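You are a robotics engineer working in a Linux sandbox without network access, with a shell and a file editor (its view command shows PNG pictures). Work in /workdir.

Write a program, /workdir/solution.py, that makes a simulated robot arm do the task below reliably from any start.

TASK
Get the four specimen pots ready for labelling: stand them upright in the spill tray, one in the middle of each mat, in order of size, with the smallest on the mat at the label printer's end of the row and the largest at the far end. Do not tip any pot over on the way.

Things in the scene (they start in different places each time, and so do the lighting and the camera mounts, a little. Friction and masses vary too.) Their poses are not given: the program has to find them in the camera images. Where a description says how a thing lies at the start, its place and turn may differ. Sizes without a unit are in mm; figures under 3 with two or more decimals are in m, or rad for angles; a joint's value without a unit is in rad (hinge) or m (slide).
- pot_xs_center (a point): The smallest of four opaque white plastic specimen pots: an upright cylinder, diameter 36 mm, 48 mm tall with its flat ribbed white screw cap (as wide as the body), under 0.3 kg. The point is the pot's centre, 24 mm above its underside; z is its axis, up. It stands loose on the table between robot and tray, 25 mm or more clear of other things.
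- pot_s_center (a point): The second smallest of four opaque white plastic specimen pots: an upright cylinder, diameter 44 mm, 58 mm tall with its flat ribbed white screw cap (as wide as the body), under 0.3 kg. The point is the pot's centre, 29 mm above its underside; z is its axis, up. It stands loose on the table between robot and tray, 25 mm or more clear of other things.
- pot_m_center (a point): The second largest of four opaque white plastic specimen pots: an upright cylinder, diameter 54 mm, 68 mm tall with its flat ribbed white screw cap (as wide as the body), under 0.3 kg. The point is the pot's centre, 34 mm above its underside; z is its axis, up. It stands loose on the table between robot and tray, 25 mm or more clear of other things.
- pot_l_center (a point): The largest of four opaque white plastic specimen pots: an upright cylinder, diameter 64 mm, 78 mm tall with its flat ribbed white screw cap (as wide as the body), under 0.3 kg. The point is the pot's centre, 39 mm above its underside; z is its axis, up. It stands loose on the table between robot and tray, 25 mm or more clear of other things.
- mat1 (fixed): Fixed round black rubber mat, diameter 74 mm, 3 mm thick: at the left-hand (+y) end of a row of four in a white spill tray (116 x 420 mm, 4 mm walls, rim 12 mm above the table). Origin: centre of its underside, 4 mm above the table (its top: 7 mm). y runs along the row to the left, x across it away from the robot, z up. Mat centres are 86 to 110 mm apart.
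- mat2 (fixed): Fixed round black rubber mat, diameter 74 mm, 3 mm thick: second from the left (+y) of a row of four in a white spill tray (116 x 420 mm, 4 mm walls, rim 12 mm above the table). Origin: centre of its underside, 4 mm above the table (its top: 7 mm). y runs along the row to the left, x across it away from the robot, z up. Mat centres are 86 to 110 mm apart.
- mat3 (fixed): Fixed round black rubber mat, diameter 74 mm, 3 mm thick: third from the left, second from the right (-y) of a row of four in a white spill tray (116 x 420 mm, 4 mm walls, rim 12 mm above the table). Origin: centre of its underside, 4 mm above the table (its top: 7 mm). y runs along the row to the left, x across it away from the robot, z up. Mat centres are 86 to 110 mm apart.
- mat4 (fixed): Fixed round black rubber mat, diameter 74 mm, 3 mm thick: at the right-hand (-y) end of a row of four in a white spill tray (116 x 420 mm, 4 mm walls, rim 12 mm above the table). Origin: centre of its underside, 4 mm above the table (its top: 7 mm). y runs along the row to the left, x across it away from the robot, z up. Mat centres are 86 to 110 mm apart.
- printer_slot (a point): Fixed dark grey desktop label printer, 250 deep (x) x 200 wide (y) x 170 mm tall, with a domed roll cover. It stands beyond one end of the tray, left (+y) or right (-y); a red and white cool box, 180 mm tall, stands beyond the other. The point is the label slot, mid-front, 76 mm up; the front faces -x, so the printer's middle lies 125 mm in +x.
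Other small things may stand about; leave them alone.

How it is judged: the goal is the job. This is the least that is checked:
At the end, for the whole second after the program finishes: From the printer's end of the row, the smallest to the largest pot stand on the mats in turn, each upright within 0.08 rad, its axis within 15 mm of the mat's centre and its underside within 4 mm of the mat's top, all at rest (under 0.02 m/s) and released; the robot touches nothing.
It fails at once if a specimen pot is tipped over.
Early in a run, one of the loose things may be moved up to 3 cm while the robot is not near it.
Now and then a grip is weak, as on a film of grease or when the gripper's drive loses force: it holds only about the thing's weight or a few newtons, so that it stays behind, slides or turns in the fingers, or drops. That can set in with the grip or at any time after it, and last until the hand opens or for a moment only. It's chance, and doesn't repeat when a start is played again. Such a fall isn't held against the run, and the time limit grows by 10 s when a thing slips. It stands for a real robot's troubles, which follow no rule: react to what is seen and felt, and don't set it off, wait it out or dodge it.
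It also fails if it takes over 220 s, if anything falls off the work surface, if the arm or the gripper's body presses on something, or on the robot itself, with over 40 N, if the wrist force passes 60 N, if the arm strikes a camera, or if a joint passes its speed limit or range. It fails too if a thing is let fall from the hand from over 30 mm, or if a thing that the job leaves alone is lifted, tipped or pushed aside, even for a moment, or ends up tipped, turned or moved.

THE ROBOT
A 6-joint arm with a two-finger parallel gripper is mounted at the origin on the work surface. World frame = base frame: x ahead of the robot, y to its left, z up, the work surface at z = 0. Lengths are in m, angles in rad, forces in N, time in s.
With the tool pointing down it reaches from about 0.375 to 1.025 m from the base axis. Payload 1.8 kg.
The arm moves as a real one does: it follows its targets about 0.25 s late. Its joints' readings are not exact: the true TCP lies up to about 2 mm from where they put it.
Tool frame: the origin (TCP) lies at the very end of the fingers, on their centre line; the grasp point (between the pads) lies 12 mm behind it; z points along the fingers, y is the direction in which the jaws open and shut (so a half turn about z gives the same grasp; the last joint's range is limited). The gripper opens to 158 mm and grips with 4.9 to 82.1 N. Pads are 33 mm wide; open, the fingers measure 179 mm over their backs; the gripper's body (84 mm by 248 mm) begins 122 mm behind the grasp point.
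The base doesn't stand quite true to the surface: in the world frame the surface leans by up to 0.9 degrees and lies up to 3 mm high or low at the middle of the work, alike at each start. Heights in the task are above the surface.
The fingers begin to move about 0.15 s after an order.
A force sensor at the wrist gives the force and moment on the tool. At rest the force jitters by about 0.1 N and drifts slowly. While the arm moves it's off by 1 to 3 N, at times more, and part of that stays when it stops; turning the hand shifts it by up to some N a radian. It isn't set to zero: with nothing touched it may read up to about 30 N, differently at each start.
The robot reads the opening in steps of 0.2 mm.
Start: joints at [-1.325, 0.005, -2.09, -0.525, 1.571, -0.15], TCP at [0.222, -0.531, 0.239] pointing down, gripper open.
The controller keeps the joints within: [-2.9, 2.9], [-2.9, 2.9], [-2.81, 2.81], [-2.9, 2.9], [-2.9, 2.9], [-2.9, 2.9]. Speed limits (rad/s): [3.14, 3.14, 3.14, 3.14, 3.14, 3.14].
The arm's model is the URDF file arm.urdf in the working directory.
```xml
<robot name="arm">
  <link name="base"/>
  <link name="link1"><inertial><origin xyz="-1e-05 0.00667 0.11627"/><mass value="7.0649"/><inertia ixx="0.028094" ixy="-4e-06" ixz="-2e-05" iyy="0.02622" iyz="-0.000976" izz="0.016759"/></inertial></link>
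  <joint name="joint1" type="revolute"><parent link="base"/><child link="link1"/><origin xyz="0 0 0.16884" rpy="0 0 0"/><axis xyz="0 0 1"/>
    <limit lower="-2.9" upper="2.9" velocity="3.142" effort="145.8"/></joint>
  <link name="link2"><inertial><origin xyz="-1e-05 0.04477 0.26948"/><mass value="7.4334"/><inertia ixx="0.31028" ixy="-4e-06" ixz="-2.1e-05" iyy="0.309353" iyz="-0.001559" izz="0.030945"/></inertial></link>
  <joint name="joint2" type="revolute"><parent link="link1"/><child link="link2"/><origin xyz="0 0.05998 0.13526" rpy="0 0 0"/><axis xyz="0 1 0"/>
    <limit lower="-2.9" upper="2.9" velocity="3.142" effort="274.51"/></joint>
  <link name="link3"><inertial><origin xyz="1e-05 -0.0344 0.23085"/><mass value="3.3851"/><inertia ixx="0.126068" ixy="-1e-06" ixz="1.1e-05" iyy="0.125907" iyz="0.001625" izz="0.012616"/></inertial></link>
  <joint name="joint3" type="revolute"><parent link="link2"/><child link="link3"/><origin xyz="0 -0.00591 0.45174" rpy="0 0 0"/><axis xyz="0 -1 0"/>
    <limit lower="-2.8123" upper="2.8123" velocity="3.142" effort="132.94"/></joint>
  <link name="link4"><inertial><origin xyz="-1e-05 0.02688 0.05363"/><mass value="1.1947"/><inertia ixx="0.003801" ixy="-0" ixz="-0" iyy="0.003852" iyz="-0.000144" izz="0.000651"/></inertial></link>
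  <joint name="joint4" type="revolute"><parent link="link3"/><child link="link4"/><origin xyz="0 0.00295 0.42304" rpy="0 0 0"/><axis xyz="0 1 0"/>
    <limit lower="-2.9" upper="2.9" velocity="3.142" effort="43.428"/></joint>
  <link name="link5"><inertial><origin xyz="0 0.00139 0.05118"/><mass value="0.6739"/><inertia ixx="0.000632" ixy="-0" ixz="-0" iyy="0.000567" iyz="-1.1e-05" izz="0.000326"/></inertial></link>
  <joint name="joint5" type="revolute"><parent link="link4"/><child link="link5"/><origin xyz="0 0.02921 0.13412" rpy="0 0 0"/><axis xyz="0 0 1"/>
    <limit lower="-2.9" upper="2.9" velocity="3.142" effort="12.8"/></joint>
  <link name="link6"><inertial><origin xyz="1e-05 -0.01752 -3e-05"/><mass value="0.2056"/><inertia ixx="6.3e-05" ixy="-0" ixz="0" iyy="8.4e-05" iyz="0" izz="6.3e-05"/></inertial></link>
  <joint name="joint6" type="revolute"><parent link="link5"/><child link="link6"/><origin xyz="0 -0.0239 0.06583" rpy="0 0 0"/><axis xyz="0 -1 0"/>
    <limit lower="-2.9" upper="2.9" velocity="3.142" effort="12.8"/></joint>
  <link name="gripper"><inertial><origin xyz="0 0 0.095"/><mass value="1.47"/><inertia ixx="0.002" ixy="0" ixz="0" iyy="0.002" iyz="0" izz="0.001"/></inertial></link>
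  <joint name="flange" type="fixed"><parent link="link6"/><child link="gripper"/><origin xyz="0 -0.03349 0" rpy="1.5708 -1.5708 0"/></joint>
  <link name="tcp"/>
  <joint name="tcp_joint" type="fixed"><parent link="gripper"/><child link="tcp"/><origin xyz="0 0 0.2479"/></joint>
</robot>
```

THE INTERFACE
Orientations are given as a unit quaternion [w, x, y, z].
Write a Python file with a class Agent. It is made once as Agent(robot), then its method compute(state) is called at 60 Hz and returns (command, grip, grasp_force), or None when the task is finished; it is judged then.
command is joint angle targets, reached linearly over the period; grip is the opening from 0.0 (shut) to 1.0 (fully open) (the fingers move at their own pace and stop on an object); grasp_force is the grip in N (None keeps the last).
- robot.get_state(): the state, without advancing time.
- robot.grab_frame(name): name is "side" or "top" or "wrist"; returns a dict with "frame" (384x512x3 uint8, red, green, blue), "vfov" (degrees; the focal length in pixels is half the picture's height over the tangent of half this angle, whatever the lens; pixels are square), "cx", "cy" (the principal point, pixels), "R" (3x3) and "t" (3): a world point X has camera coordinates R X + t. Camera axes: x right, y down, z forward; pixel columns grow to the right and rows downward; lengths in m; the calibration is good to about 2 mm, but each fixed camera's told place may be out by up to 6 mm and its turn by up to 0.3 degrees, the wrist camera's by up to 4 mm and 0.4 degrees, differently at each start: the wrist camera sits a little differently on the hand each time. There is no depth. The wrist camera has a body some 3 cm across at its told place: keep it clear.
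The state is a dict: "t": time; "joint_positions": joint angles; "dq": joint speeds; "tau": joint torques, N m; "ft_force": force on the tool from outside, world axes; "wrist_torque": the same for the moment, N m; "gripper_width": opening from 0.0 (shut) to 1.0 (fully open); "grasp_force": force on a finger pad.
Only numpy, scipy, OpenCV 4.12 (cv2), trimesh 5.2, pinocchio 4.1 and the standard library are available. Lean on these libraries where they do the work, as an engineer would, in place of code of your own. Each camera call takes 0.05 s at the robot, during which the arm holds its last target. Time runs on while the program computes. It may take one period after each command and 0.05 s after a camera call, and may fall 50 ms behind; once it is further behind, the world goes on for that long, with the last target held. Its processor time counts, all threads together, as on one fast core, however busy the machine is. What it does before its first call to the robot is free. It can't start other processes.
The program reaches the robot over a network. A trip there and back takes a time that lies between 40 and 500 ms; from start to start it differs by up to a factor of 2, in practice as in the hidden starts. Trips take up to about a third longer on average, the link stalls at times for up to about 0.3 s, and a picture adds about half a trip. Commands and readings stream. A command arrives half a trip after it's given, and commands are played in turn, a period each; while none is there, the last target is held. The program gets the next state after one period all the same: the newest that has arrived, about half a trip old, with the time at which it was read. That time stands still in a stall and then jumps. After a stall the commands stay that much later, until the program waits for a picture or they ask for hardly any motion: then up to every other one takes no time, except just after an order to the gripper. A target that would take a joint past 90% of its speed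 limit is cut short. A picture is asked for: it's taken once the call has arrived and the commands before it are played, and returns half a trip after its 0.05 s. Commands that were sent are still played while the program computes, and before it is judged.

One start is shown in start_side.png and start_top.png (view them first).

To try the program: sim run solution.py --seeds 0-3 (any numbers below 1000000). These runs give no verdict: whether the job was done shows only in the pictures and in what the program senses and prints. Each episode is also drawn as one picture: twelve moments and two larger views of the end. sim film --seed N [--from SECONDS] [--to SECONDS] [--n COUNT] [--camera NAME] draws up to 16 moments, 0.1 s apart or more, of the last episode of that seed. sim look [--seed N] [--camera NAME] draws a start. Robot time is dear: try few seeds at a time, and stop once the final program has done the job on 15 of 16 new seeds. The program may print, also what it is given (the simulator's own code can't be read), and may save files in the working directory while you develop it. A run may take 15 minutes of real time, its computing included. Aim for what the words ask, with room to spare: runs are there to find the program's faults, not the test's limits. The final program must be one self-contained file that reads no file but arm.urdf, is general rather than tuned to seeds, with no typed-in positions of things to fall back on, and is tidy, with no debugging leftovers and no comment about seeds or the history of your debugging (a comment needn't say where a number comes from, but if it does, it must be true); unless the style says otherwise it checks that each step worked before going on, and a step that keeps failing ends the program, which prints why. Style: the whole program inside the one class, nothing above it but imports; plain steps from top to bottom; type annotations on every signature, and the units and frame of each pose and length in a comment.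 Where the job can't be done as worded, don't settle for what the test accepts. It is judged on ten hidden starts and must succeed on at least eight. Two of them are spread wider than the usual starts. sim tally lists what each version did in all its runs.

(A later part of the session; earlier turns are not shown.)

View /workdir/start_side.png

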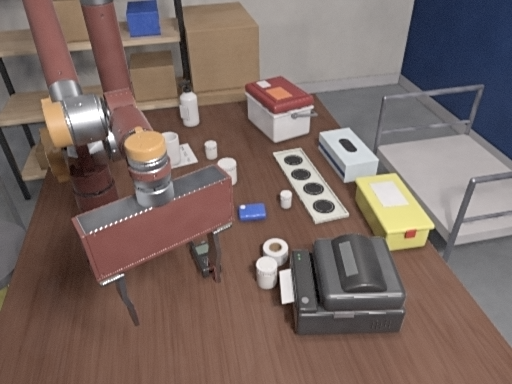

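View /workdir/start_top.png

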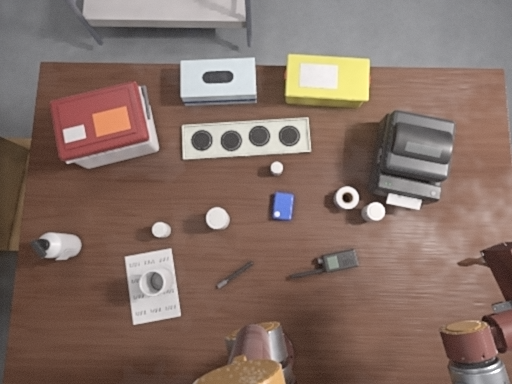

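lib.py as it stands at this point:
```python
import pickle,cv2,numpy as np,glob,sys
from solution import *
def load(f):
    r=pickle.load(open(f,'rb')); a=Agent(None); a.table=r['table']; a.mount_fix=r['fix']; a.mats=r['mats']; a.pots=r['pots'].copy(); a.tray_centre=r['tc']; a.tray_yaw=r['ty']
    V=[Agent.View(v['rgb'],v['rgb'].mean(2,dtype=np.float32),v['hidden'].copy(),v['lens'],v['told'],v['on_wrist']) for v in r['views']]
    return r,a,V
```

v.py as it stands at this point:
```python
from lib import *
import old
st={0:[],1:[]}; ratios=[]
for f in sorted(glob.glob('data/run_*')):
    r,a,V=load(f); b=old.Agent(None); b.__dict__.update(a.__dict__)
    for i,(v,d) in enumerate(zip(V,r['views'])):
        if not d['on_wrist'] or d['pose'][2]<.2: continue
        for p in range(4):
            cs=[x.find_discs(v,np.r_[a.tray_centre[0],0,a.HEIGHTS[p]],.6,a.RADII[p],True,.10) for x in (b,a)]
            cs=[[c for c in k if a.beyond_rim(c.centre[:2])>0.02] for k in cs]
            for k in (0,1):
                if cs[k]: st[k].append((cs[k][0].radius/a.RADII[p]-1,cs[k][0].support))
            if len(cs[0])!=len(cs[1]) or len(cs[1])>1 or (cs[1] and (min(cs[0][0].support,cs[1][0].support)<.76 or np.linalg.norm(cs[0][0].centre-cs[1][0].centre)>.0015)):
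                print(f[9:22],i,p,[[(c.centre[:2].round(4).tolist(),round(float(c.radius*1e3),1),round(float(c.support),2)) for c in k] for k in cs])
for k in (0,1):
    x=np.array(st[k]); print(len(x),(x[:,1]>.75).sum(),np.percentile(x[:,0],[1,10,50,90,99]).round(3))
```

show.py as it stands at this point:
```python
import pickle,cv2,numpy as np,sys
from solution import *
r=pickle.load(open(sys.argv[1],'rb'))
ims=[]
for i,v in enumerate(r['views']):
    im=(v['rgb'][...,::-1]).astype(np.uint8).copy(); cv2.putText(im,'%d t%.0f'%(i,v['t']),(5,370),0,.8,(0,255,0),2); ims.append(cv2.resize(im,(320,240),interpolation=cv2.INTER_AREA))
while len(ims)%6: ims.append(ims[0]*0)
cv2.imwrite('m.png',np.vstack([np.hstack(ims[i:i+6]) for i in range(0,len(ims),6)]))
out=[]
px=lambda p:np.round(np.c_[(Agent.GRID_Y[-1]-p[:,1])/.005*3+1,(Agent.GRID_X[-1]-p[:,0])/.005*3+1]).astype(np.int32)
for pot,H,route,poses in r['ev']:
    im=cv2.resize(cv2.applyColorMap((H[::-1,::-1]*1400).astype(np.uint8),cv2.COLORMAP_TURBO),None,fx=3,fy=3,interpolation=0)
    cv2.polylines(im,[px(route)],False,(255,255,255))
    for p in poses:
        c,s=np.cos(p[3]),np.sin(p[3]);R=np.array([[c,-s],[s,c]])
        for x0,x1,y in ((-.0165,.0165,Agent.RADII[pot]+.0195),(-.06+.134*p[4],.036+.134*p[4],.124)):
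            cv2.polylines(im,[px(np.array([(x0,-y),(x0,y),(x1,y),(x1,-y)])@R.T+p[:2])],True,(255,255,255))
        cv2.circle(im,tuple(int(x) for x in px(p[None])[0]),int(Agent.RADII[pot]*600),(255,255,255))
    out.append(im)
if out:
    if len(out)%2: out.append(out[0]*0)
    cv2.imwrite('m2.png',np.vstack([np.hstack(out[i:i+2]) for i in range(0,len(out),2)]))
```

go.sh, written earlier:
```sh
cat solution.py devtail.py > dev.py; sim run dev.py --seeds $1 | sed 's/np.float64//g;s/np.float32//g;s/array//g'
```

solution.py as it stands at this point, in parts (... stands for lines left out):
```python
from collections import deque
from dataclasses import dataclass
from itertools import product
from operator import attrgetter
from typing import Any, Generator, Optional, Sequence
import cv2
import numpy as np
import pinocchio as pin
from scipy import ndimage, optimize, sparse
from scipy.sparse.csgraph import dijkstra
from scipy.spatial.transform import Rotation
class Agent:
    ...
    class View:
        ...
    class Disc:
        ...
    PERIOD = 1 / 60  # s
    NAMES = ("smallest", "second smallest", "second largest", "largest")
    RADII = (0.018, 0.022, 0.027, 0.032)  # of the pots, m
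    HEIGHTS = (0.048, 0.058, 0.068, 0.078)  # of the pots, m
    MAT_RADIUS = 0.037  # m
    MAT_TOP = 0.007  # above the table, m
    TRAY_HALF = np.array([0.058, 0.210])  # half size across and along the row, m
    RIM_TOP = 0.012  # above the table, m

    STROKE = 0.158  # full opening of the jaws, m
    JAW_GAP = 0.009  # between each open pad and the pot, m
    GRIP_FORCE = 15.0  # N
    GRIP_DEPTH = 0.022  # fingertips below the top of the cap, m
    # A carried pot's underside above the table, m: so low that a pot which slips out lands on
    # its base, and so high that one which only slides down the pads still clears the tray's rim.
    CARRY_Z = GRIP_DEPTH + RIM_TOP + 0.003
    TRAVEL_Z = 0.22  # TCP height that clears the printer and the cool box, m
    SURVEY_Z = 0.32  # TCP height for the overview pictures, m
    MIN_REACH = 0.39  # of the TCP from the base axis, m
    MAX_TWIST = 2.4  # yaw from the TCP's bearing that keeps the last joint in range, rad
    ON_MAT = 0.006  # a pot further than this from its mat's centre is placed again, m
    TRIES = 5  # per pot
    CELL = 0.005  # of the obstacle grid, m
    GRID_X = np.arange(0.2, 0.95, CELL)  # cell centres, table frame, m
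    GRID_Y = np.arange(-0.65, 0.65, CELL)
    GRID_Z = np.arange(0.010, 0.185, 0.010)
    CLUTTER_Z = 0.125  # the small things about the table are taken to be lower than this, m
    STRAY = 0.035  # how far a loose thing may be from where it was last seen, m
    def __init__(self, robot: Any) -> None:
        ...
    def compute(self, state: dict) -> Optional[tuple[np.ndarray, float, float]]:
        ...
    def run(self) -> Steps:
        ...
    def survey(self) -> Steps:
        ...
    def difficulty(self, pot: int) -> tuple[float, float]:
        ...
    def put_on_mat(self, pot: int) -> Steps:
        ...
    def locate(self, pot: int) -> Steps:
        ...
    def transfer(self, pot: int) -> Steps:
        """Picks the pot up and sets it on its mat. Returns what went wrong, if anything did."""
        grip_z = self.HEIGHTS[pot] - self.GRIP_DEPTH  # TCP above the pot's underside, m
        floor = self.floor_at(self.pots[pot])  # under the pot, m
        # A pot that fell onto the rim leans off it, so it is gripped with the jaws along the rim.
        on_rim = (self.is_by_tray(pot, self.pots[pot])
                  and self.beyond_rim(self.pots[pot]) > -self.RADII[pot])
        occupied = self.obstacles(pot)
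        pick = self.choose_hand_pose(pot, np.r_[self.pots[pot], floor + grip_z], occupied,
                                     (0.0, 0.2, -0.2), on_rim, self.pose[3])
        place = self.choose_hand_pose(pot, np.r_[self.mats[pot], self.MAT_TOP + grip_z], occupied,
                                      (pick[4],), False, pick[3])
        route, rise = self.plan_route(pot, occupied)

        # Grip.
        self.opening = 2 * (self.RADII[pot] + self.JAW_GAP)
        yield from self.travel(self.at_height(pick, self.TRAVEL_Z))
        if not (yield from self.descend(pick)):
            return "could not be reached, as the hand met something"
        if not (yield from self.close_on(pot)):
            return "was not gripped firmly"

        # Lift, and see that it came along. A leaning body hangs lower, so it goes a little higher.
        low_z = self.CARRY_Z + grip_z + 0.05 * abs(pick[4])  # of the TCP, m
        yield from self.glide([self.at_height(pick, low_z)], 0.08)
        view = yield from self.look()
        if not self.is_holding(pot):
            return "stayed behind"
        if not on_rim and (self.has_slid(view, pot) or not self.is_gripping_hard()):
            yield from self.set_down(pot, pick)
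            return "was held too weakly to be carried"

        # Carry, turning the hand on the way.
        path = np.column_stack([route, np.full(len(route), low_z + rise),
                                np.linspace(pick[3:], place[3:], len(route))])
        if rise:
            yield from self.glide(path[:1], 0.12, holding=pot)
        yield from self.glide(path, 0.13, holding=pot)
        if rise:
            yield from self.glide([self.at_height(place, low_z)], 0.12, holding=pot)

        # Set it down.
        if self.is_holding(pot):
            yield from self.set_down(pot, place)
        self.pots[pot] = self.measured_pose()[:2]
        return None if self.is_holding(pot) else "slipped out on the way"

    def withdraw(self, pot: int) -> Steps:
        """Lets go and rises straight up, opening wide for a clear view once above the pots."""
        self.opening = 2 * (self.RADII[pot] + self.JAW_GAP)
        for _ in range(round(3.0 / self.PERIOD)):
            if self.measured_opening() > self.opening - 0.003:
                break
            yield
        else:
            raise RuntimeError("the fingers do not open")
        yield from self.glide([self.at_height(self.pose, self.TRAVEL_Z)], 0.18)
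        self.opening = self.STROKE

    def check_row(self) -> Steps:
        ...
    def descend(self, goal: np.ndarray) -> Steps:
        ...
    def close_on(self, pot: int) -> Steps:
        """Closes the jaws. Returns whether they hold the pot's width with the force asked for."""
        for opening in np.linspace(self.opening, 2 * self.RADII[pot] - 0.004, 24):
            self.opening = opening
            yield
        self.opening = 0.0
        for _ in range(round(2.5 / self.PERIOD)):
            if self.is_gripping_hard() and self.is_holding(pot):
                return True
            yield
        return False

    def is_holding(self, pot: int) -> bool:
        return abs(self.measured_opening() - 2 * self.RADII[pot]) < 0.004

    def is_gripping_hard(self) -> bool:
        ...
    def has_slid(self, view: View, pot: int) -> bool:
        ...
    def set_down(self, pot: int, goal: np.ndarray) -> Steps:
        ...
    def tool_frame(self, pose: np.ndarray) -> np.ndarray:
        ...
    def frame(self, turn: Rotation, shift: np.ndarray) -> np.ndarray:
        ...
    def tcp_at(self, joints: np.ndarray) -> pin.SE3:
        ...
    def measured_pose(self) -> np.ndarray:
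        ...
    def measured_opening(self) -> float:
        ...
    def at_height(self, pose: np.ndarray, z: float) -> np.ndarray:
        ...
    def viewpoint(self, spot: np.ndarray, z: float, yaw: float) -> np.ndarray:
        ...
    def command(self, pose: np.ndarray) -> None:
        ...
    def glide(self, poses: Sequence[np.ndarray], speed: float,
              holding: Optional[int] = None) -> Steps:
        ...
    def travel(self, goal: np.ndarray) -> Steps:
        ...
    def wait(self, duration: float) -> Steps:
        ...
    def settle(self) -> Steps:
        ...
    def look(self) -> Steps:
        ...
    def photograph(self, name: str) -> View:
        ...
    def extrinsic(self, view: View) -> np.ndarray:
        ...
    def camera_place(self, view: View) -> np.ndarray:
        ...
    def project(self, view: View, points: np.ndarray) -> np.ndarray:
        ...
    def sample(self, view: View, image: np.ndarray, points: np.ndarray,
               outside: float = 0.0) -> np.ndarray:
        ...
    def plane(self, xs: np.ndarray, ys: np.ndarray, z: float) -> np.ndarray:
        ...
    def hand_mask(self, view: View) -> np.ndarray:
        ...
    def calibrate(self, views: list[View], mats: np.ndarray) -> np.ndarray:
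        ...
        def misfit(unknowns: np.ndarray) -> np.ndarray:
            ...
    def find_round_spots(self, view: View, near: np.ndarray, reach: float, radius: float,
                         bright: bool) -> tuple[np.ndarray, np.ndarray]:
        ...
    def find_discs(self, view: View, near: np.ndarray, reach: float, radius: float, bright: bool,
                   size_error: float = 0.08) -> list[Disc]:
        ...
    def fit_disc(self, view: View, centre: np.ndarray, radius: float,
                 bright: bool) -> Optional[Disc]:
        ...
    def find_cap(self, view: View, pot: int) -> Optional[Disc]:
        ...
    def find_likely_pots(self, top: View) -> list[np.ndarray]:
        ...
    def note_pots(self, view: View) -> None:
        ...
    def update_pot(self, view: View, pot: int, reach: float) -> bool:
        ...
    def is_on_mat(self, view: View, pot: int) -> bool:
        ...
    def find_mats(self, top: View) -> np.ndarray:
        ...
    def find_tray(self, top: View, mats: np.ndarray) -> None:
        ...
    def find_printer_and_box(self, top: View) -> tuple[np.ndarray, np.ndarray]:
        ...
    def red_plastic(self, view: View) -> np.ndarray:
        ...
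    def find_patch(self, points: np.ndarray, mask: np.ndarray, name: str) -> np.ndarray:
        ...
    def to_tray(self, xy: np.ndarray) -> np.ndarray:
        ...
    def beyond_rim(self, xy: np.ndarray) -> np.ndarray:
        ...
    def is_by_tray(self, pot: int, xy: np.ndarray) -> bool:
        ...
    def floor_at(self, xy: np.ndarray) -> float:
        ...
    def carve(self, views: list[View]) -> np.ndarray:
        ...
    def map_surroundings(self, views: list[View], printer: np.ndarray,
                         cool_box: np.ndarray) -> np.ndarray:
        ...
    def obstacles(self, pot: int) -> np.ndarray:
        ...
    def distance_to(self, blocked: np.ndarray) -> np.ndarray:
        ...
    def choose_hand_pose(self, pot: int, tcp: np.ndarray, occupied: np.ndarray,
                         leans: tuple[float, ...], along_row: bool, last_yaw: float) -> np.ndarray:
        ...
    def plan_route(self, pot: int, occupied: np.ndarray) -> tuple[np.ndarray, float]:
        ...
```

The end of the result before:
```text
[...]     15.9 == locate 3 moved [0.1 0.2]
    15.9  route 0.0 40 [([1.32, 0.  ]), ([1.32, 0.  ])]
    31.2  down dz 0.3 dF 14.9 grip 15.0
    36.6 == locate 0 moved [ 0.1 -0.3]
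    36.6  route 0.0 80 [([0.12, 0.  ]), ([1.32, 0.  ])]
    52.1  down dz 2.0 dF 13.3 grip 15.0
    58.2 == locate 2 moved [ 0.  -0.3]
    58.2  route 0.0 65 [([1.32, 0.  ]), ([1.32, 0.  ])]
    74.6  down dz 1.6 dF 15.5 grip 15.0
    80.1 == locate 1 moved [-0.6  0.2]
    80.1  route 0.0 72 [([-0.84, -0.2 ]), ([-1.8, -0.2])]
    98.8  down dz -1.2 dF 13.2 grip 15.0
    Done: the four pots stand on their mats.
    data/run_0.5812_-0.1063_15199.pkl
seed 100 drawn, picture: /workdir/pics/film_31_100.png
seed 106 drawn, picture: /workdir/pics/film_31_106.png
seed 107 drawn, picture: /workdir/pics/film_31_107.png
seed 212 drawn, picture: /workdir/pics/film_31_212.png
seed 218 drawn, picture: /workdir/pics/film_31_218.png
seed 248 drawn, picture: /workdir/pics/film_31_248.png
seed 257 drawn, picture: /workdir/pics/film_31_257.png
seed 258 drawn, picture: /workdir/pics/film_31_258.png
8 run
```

```bash
cd /workdir; cat > v.py <<'E'
from lib import *
np.set_printoptions(suppress=True,linewidth=200,precision=1)
r,a,V=load('data/run_0.5793_0.0473_15117.pkl');L=np.array(r['log'])
for t0,t1 in ((61.7,65),(73.3,76)):
  for l in L[(L[:,0]>t0)&(L[:,0]<t1)][::5]: print('%.2f'%l[0],l[1:4]*1e3,l[6:9]*1e3,l[11:14],'%.1f %.1f'%(l[17]*1e3,l[18]))
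  print()
print([(round(v['t']),(v['pots'][3]*1e3).round().tolist()) for v in r['views']])
I=[i for i,v in enumerate(r['views']) if 56<v['t']<90]
ims=[V[i].rgb[...,::-1] for i in I][:9]
while len(ims)<9: ims.append(ims[0]*0)
cv2.imwrite('m3.png',np.vstack([np.hstack(ims[i:i+3]) for i in (0,3,6)]))
E
python3 v.py; python3 show.py data/run_0.6600_-0.1135_15084.pkl; cp m2.png m4.png;  python3 show.py data/run_0.5828_-0.1018_15186.pkl; python3 -c "
import cv2,numpy as np
cv2.imwrite('m4.png',np.hstack([cv2.imread(f)[450:,780:] for f in ('m4.png','m2.png')]))"
```

View /workdir/m3.png

View /workdir/m4.png

```text
61.71 [416.9 -89.4  56. ] [417.1 -89.2  56.2] [-14.9  -6.2 -11.1] 76.1 0.0
61.79 [416.9 -89.4  56. ] [417.  -89.2  56.2] [-14.8  -6.3 -11. ] 71.2 0.0
61.87 [416.9 -89.4  56. ] [417.  -89.2  56.1] [-14.8  -6.4 -11.2] 67.0 0.0
61.96 [416.9 -89.4  56.2] [417.  -89.2  56.1] [-15.1  -6.2 -10.9] 63.8 15.0
62.04 [416.9 -89.4  58.4] [417.  -89.2  56.1] [-15.2  -6.  -10.3] 63.8 15.0
62.12 [416.9 -89.4  62.7] [417.  -89.2  56.1] [-15.5  -5.9 -10.1] 63.8 15.0
62.21 [416.9 -89.4  68.5] [417.  -89.2  56.1] [-15.7  -5.9  -9.7] 63.8 15.0
62.29 [416.9 -89.4  75.2] [417.  -89.2  56.1] [-15.8  -5.8  -9.6] 63.8 15.0
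62.37 [416.9 -89.4  81.7] [417.  -89.2  56.1] [-15.9  -5.9  -9.5] 63.8 15.0
62.46 [416.9 -89.4  87.3] [417.  -89.2  56.1] [-15.5  -5.9  -9.6] 63.8 15.0
62.54 [416.9 -89.4  91.3] [415.8 -88.9  56.3] [-14.6  -6.5 -13.6] 63.8 15.0
62.62 [416.9 -89.4  93. ] [413.8 -87.7  58.4] [-14.8  -6.2 -14. ] 63.8 15.0
62.71 [416.9 -89.4  93. ] [412.8 -87.4  63. ] [-15.4  -5.7 -14.8] 63.8 15.0
62.78 [416.9 -89.4  93. ] [414.3 -88.2  69.4] [-14.6  -6.8 -13.6] 63.8 15.0
62.88 [416.9 -89.4  93. ] [415.5 -88.6  76.9] [-14.8  -5.8 -12.8] 63.8 15.0
62.96 [416.9 -89.4  93. ] [415.2 -88.6  82.2] [-14.8  -6.  -13.5] 63.8 15.0
63.04 [416.9 -89.4  93. ] [415.8 -88.9  87. ] [-15.1  -6.4 -13.1] 63.8 15.0
63.67 [417.  -89.5  93. ] [417.  -89.5  93. ] [-15.   -6.2 -12.3] 63.6 15.0
63.74 [417.1 -89.7  93. ] [417.4 -89.7  93.4] [-14.9  -6.7 -10.9] 28.9 0.0
63.83 [417.1 -89.7  93. ] [417.5 -89.7  93.5] [-15.   -6.7 -10.9] 5.1 0.0
63.92 [417.1 -89.7  93. ] [417.5 -89.7  93.5] [-15.   -6.5 -11.1] 0.7 0.0
63.99 [417.1 -89.7  93. ] [417.5 -89.7  93.5] [-14.9  -6.5 -10.8] 0.5 0.0
64.08 [417.1 -89.7  93. ] [417.4 -89.7  93.5] [-15.1  -6.5 -11. ] 0.5 0.0
64.17 [417.1 -89.7  93. ] [417.5 -89.7  93.5] [-14.9  -6.7 -10.7] 2.5 0.0
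64.25 [417.1 -89.7  93. ] [417.1 -89.5  93.2] [-15.1  -6.5 -11.2] 21.3 0.0
64.33 [417.1 -89.7  93. ] [417.2 -89.6  93.3] [-14.7  -6.7 -11.2] 42.8 0.0
64.42 [417.1 -89.7  93. ] [417.1 -89.5  93.2] [-15.1  -6.6 -11.3] 69.8 0.0
64.49 [417.1 -89.7  93.4] [417.2 -89.6  93.3] [-14.6  -6.6 -11.3] 79.5 0.0
64.58 [417.1 -89.7  97.7] [417.1 -89.6  93.3] [-14.9  -6.5 -11.5] 81.6 0.0
64.67 [417.1 -89.7 106.4] [417.2 -89.6  93.3] [-14.8  -6.6 -11.4] 81.8 0.0
64.74 [417.1 -89.7 118.9] [417.2 -89.6  93.3] [-14.6  -6.5 -11.3] 82.1 0.0
64.83 [417.1 -89.7 134.2] [417.2 -89.6  93.3] [-14.7  -6.5 -11.3] 82.1 0.0
64.92 [417.1 -89.7 151.3] [417.2 -89.6  93.3] [-14.6  -6.6 -11.2] 82.1 0.0
64.99 [417.1 -89.7 168.7] [416.5 -89.3  93.1] [-14.1  -6.6 -11.6] 82.1 0.0

73.32 [400.9 -90.3  56. ] [401.1 -90.2  56.5] [-14.5  -6.7 -11. ] 82.1 0.0
73.39 [400.9 -90.3  56. ] [401.2 -90.1  56.4] [-14.6  -6.7 -11.1] 82.1 0.0
73.47 [400.9 -90.3  56. ] [401.2 -90.1  56.3] [-14.6  -6.7 -11. ] 79.1 0.0
73.57 [400.9 -90.3  56. ] [401.1 -90.1  56.2] [-14.6  -6.9 -11.1] 74.2 0.0
73.65 [400.9 -90.3  56. ] [401.1 -90.1  56.1] [-14.5  -6.8 -11. ] 69.4 0.0
73.72 [400.9 -90.3  56. ] [401.1 -90.1  56.1] [-14.6  -6.7 -11.1] 65.2 0.0
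73.81 [400.9 -90.3  57.2] [401.1 -90.   56.1] [-14.7  -6.7 -10.7] 63.8 15.0
73.90 [400.9 -90.3  60.7] [401.1 -90.   56.1] [-14.9  -6.7 -10.2] 63.8 15.0
73.98 [400.9 -90.3  66. ] [401.1 -90.   56.1] [-14.9  -6.6 -10.3] 63.8 15.0
74.07 [400.9 -90.3  72.5] [401.1 -90.   56.1] [-15.2  -6.6 -10.2] 63.8 15.0
74.15 [400.9 -90.3  79.2] [401.1 -90.   56.1] [-15.   -6.4 -10. ] 63.8 15.0
74.23 [400.9 -90.3  85.3] [401.1 -90.1  56.1] [-15.1  -6.6 -10.1] 63.8 15.0
74.31 [400.9 -90.3  89.9] [401.  -90.   56.2] [-14.   -6.6 -13. ] 63.8 15.0
74.39 [400.9 -90.3  92.6] [399.1 -89.1  57.4] [-14.5  -6.4 -13. ] 63.8 15.0
74.47 [400.9 -90.3  93. ] [397.  -88.3  60.6] [-15.6  -6.3 -13.4] 63.8 15.0
74.57 [400.9 -90.3  93. ] [397.9 -88.9  67.4] [-15.8  -6.2 -12.7] 63.6 15.0
74.65 [400.9 -90.3  93. ] [398.9 -89.2  74. ] [-15.   -6.2 -12.3] 63.1 15.0
74.72 [400.9 -90.3  93. ] [401.5 -90.2  81.2] [-12.3  -6.7  -8.5] 31.9 0.0
74.82 [400.9 -90.3  93. ] [399.4 -89.2  84.9] [-15.   -4.9 -11.5] 4.6 0.0
74.89 [400.9 -90.3  93. ] [399.6 -89.9  88.2] [-15.6  -7.4 -10.8] 0.9 0.0
75.47 [400.9 -90.3  93. ] [400.8 -90.3  92.8] [-14.8  -6.3 -11.5] 0.5 0.0
75.55 [400.9 -90.3  93. ] [400.8 -90.3  92.8] [-14.8  -6.4 -11.1] 0.5 0.0
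75.63 [400.9 -90.3  93. ] [400.8 -90.3  92.9] [-15.1  -6.1 -11.2] 0.5 0.0
75.72 [400.9 -90.3  93. ] [400.9 -90.3  92.9] [-15.   -6.6 -11.3] 0.5 0.0
75.80 [400.9 -90.3  93. ] [400.9 -90.3  93. ] [-15.1  -6.5 -11.3] 0.5 0.0
75.88 [400.9 -90.3  93. ] [400.9 -90.3  93. ] [-15.2  -6.3 -11.3] 3.9 0.0
75.97 [400.9 -90.3  93. ] [400.9 -90.3  93. ] [-15.1  -6.3 -11.2] 23.6 0.0

[(0, [nan, nan]), (3, [nan, nan]), (5, [nan, nan]), (9, [nan, nan]), (12, [nan, nan]), (16, [417.0, -90.0]), (22, [417.0, -89.0]), (34, [417.0, -89.0]), (37, [417.0, -89.0]), (43, [417.0, -89.0]), (54, [417.0, -89.0]), (57, [417.0, -89.0]), (64, [417.0, -89.0]), (66, [417.0, -90.0]), (69, [402.0, -90.0]), (75, [401.0, -90.0]), (78, [401.0, -90.0]), (81, [388.0, -91.0]), (87, [387.0, -91.0]), (98, [597.0, -101.0]), (101, [598.0, -101.0]), (107, [598.0, -101.0]), (121, [598.0, -101.0]), (124, [598.0, -101.0])]
```

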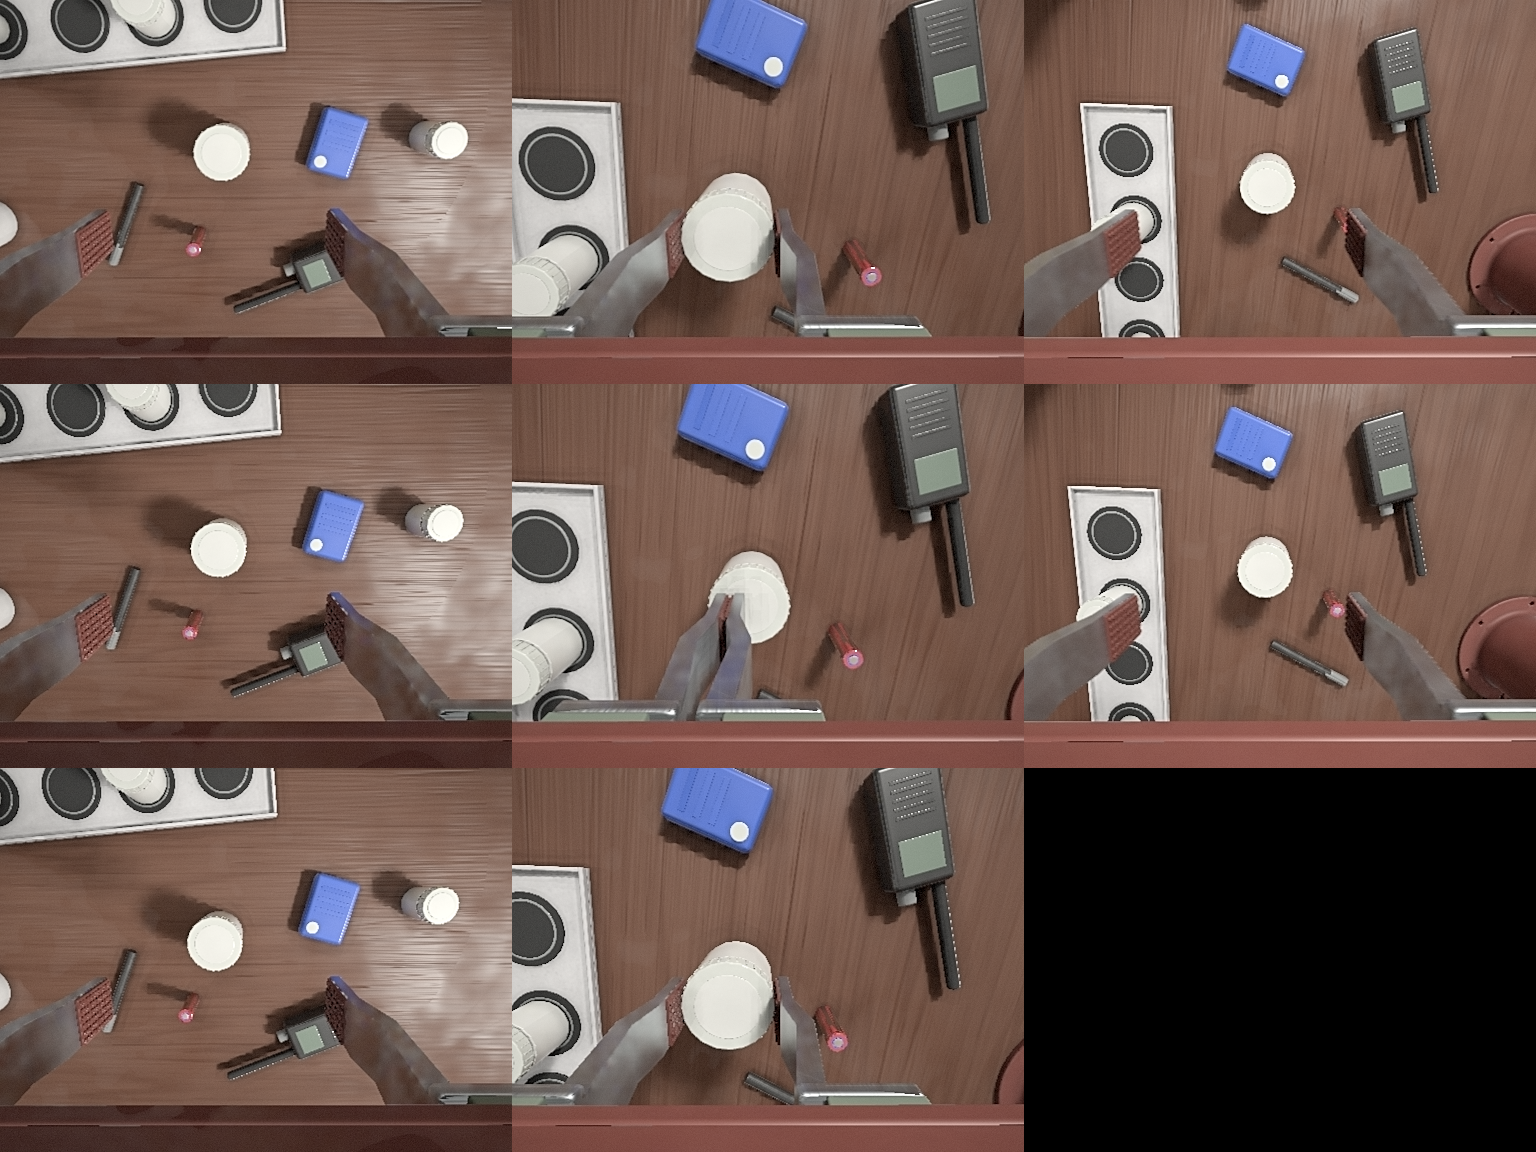

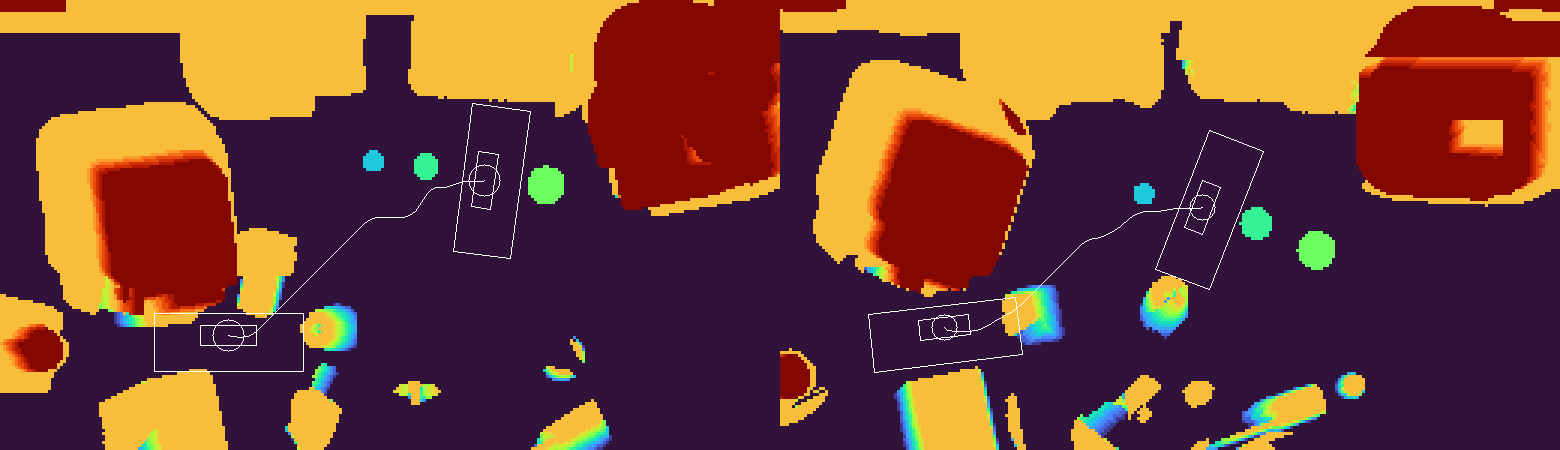

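```bash
cd /workdir; cat > v.py <<'E'
from lib import *
np.set_printoptions(suppress=True,linewidth=200,precision=1)
for f in sorted(glob.glob('data/run_*_1[5-9]???.pkl')):
    r,a,V=load(f);L=np.array(r['log']); out={'down':[],'up':[]}
    # stretches in which the measured TCP moves vertically with open fingers below cap height
    w=L[:,17]; vz=np.gradient(ndimage.uniform_filter1d(L[:,8],9))
    for D,H in zip(a.RADII,a.HEIGHTS):
        m=(abs(w-2*D-.018)<.002)&(L[:,8]<H+.008)
        lab,n=ndimage.label(m)
        for k in range(1,n+1):
            i=np.nonzero(lab==k)[0]
            if len(i)<5: continue
            down=L[i[0],8]>L[i[-1],8]; ref=L[i[-1],6:8] if down else L[i[0],6:8]
            out['down' if down else 'up'].append(round(1e3*np.linalg.norm(L[i,6:8]-ref,axis=1).max(),1))
    print({k:np.array(v) for k,v in out.items()})
E
python3 v.py
```

```text
{'down': array([0.6, 0.6, 0.8, 1. , 0.9, 0.7, 0.5]), 'up': array([3.6, 4.1, 3.6, 3.7, 4.2, 5.1])}
{'down': array([0.7, 0.8, 0. , 0.4, 0.6, 0.7, 1.1, 1.1, 0.8]), 'up': array([4.2, 4.1, 4.6, 4.5, 4.9, 4.6, 3.9, 4.7])}
{'down': array([0.9, 0.8, 0.7, 0.5, 1. , 0.7]), 'up': array([4.2, 4. , 4.6, 4.5, 4.4, 5. ])}
{'down': array([0.7, 0.9, 0. , 0.4, 0.7, 0.7, 0.8]), 'up': array([4.5, 3.9, 4.7, 4.2, 4.4, 4.6])}
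{'down': array([0.6, 0.9, 0. , 0.6, 1.1, 0.7, 0.7]), 'up': array([3.4, 4.4, 4.3, 4. , 4.3, 5. ])}
{'down': array([0. , 0.9, 0.7, 0.7, 0.5, 0.7, 0.8]), 'up': array([4.2, 3.5, 3.7, 3.4, 4.1, 4.4])}
{'down': array([0.7, 0. , 1.1, 1.1, 1.1, 1. , 0.8]), 'up': array([3.7, 4.1, 4.2, 4.3, 4.5, 4.4])}
{'down': array([0. , 0.8, 1.1, 0.7, 1. , 0.7]), 'up': array([3.6, 3.7, 4.2, 3.6, 4.3, 4.1])}
```

```bash
cd /workdir; python3 - <<'E'
s=open('solution.py').read()
def rep(a,b):
    global s
    assert s.count(a)==1,a
    s=s.replace(a,b)
rep('''        for opening in np.linspace(self.opening, 2 * self.RADII[pot] - 0.004, 24):
            self.opening = opening
            yield
        self.opening = 0.0
''','''        # They are ordered only a little past the pot's width: if it slips out, jaws that snapped
        # shut would flick it aside.
        for opening in np.linspace(self.opening, 2 * self.RADII[pot] - self.SQUEEZE, 24):
            self.opening = opening
            yield
''')
rep('''        return abs(self.measured_opening() - 2 * self.RADII[pot]) < 0.004''','''        return -self.SQUEEZE / 2 < self.measured_opening() - 2 * self.RADII[pot] < 0.004''')
rep("    GRIP_FORCE =","    SQUEEZE = 0.006  # the jaws' target lies this far inside the pot's width, m\n    GRIP_FORCE =")
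rep('''        yield from self.glide([self.at_height(self.pose, self.TRAVEL_Z)], 0.18)
''','''        # A quick start sways the hand sideways, so it rises slowly while it is beside the pot.
        yield from self.glide([self.at_height(self.pose, self.pose[2] + 0.03)], 0.05)
        yield from self.glide([self.at_height(self.pose, self.TRAVEL_Z)], 0.20)
''')
rep("self.at_height(pick, low_z)], 0.08)","self.at_height(pick, low_z)], 0.05)")
open('solution.py','w').write(s)
E
rm data/run_*_1[5-9]???.pkl; sh go.sh 300-302 | grep -v "onmat.*True"; sed -i 's/_1\[5-9\]???/_1[5-9]???/' v.py; python3 v.py
```

```text
seed 300: ran (108.47 s, 3.88 s of it while the program computed)
  peaks (forces smoothed over 0.04 s; joint_speed as a share of its limit): {'wrist_N': 12.14, 'joint_speed': 0.62}
  printed:
    12.5 fix [3.  0.4 1.3] [-0.13  0.13  0.17] lean [-0.7  -0.23] z -2.7 pots [[0.517, -0.159], [0.541, -0.009], [0.562, -0.104], [0.424, -0.224]]
    17.0 == locate 1 moved [-0.4  0.4]
    17.0  route 0.0 28 [([-1.2,  0. ]), ([-1.2,  0. ])]
    32.2  down dz 0.5 dF 10.9 grip 15.0
    38.3 == locate 2 moved [-0.2 -0.1]
    38.3  route 0.0 55 [([1.2, 0. ]), ([1.92, 0.  ])]
    54.0  down dz 1.2 dF 13.1 grip 15.0
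    60.7 == locate 0 moved [-0.   0.1]
    60.7  route 0.0 38 [([-1.2,  0. ]), ([-1.2,  0. ])]
    76.5  down dz 0.8 dF 9.8 grip 15.0
    82.7 == locate 3 moved [-0.1  0. ]
    82.7  route 0.0 97 [([-1.08,  0.  ]), ([-1.44,  0.  ])]
    99.9  down dz 2.2 dF 12.6 grip 15.0
    Done: the four pots stand on their mats.
    data/run_0.6375_0.1004_15353.pkl
seed 301: ran (134.08 s, 4.05 s of it while the program computed)
  peaks (forces smoothed over 0.04 s; joint_speed as a share of its limit): {'wrist_N': 24.04, 'joint_speed': 0.62}
  printed:
    13.3 fix [0.5 0.8 1.6] [-0.13 -0.27 -0.  ] lean [-0.77  0.02] z -4.2 pots [[0.44, 0.08], [0.461, 0.253], [0.53, -0.195], [0.473, -0.038]]
    17.2 == locate 1 moved [-0.2  0.5]
    17.2  route 0.0 65 [([1.44, 0.  ]), ([1.44, 0.  ])]
    35.7  down dz 0.8 dF 19.6 grip 15.0
    42.5 == locate 0 moved [ 0.1 -0.1]
    42.5  route 0.0 41 [([1.32, 0.  ]), ([1.44, 0.  ])]
    59.9  down dz 0.8 dF 20.4 grip 15.0
    66.7 == locate 3 moved [-0.1 -0.1]
    66.7  route 0.0 60 [([1.44, 0.  ]), ([1.44, 0.  ])]
    85.0  down dz 0.6 dF 12.8 grip 15.0
    91.9 == locate 2 moved [-0.4 -0.1]
    91.9  route 0.0 75 [([-1.2,  0. ]), ([-1.68,  0.  ])]
    The second largest pot stayed behind.
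    105.0 == locate 2 moved [-0.4  1. ]
    105.0  route 0.0 96 [([-1.56,  0.  ]), ([-1.68,  0.  ])]
    125.0  down dz 0.2 dF 14.0 grip 15.0
    Done: the four pots stand on their mats.
    data/run_0.6332_0.0996_15378.pkl
seed 302: ran (133.32 s, 4.28 s of it while the program computed)
  peaks (forces smoothed over 0.04 s; joint_speed as a share of its limit): {'wrist_N': 20.33, 'joint_speed': 0.62}
  printed:
    12.4 fix [1.2 2.7 2.1] [-0.2  -0.01  0.19] lean [-0.51  0.1 ] z -3.9 pots [[0.588, -0.124], [0.34, -0.311], [0.516, 0.4], [0.46, 0.246]]
    16.2 == locate 2 moved [ 0. -0.]
    16.2  route 0.0 81 [([ 0.84, -0.2 ]), ([ 1.68, -0.2 ])]
    34.8  down dz 0.7 dF 17.1 grip 15.0
    41.3 == locate 3 moved [-0.2  0.9]
    41.3  route 0.0 76 [([-1.44,  0.  ]), ([-1.56,  0.  ])]
    The largest pot stayed behind.
    53.8 == locate 3 moved [-1.1 -0.3]
    53.8  route 0.09 81 [([-1.44,  0.  ]), ([-1.56,  0.  ])]
    73.2  down dz 0.5 dF 12.6 grip 15.0
    79.5 == locate 0 moved [-0.3  0. ]
    79.5  route 0.0 79 [([-1.44,  0.  ]), ([-1.44,  0.  ])]
    96.8  down dz -0.8 dF 15.5 grip 15.0
    103.9 == locate 1 moved [0.6 0.8]
    103.9  route 0.125 93 [([-0.6,  0. ]), ([-1.44,  0.  ])]
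    124.9  down dz -1.5 dF 17.4 grip 15.0
    Done: the four pots stand on their mats.
    data/run_0.6731_0.0866_15374.pkl
seed 300 drawn, picture: /workdir/pics/film_34_300.png
seed 301 drawn, picture: /workdir/pics/film_34_301.png
seed 302 drawn, picture: /workdir/pics/film_34_302.png
3 run
{'down': array([0.7, 1.2, 0.6, 0.9, 0.6, 0.9, 0.7]), 'up': array([2.6, 3.4, 3.5, 2.7, 4. , 3.2, 3.1])}
{'down': array([1.2, 0.7, 0.9, 0.8, 0.6, 1. ]), 'up': array([3.6, 2.5, 3. , 4. , 3.3, 3.7])}
{'down': array([0.9, 0.5, 1. , 1. , 0.4, 0.6, 0.5]), 'up': array([1.2, 2.1, 3.7, 3.9, 2.6, 2.9, 3.2])}
```

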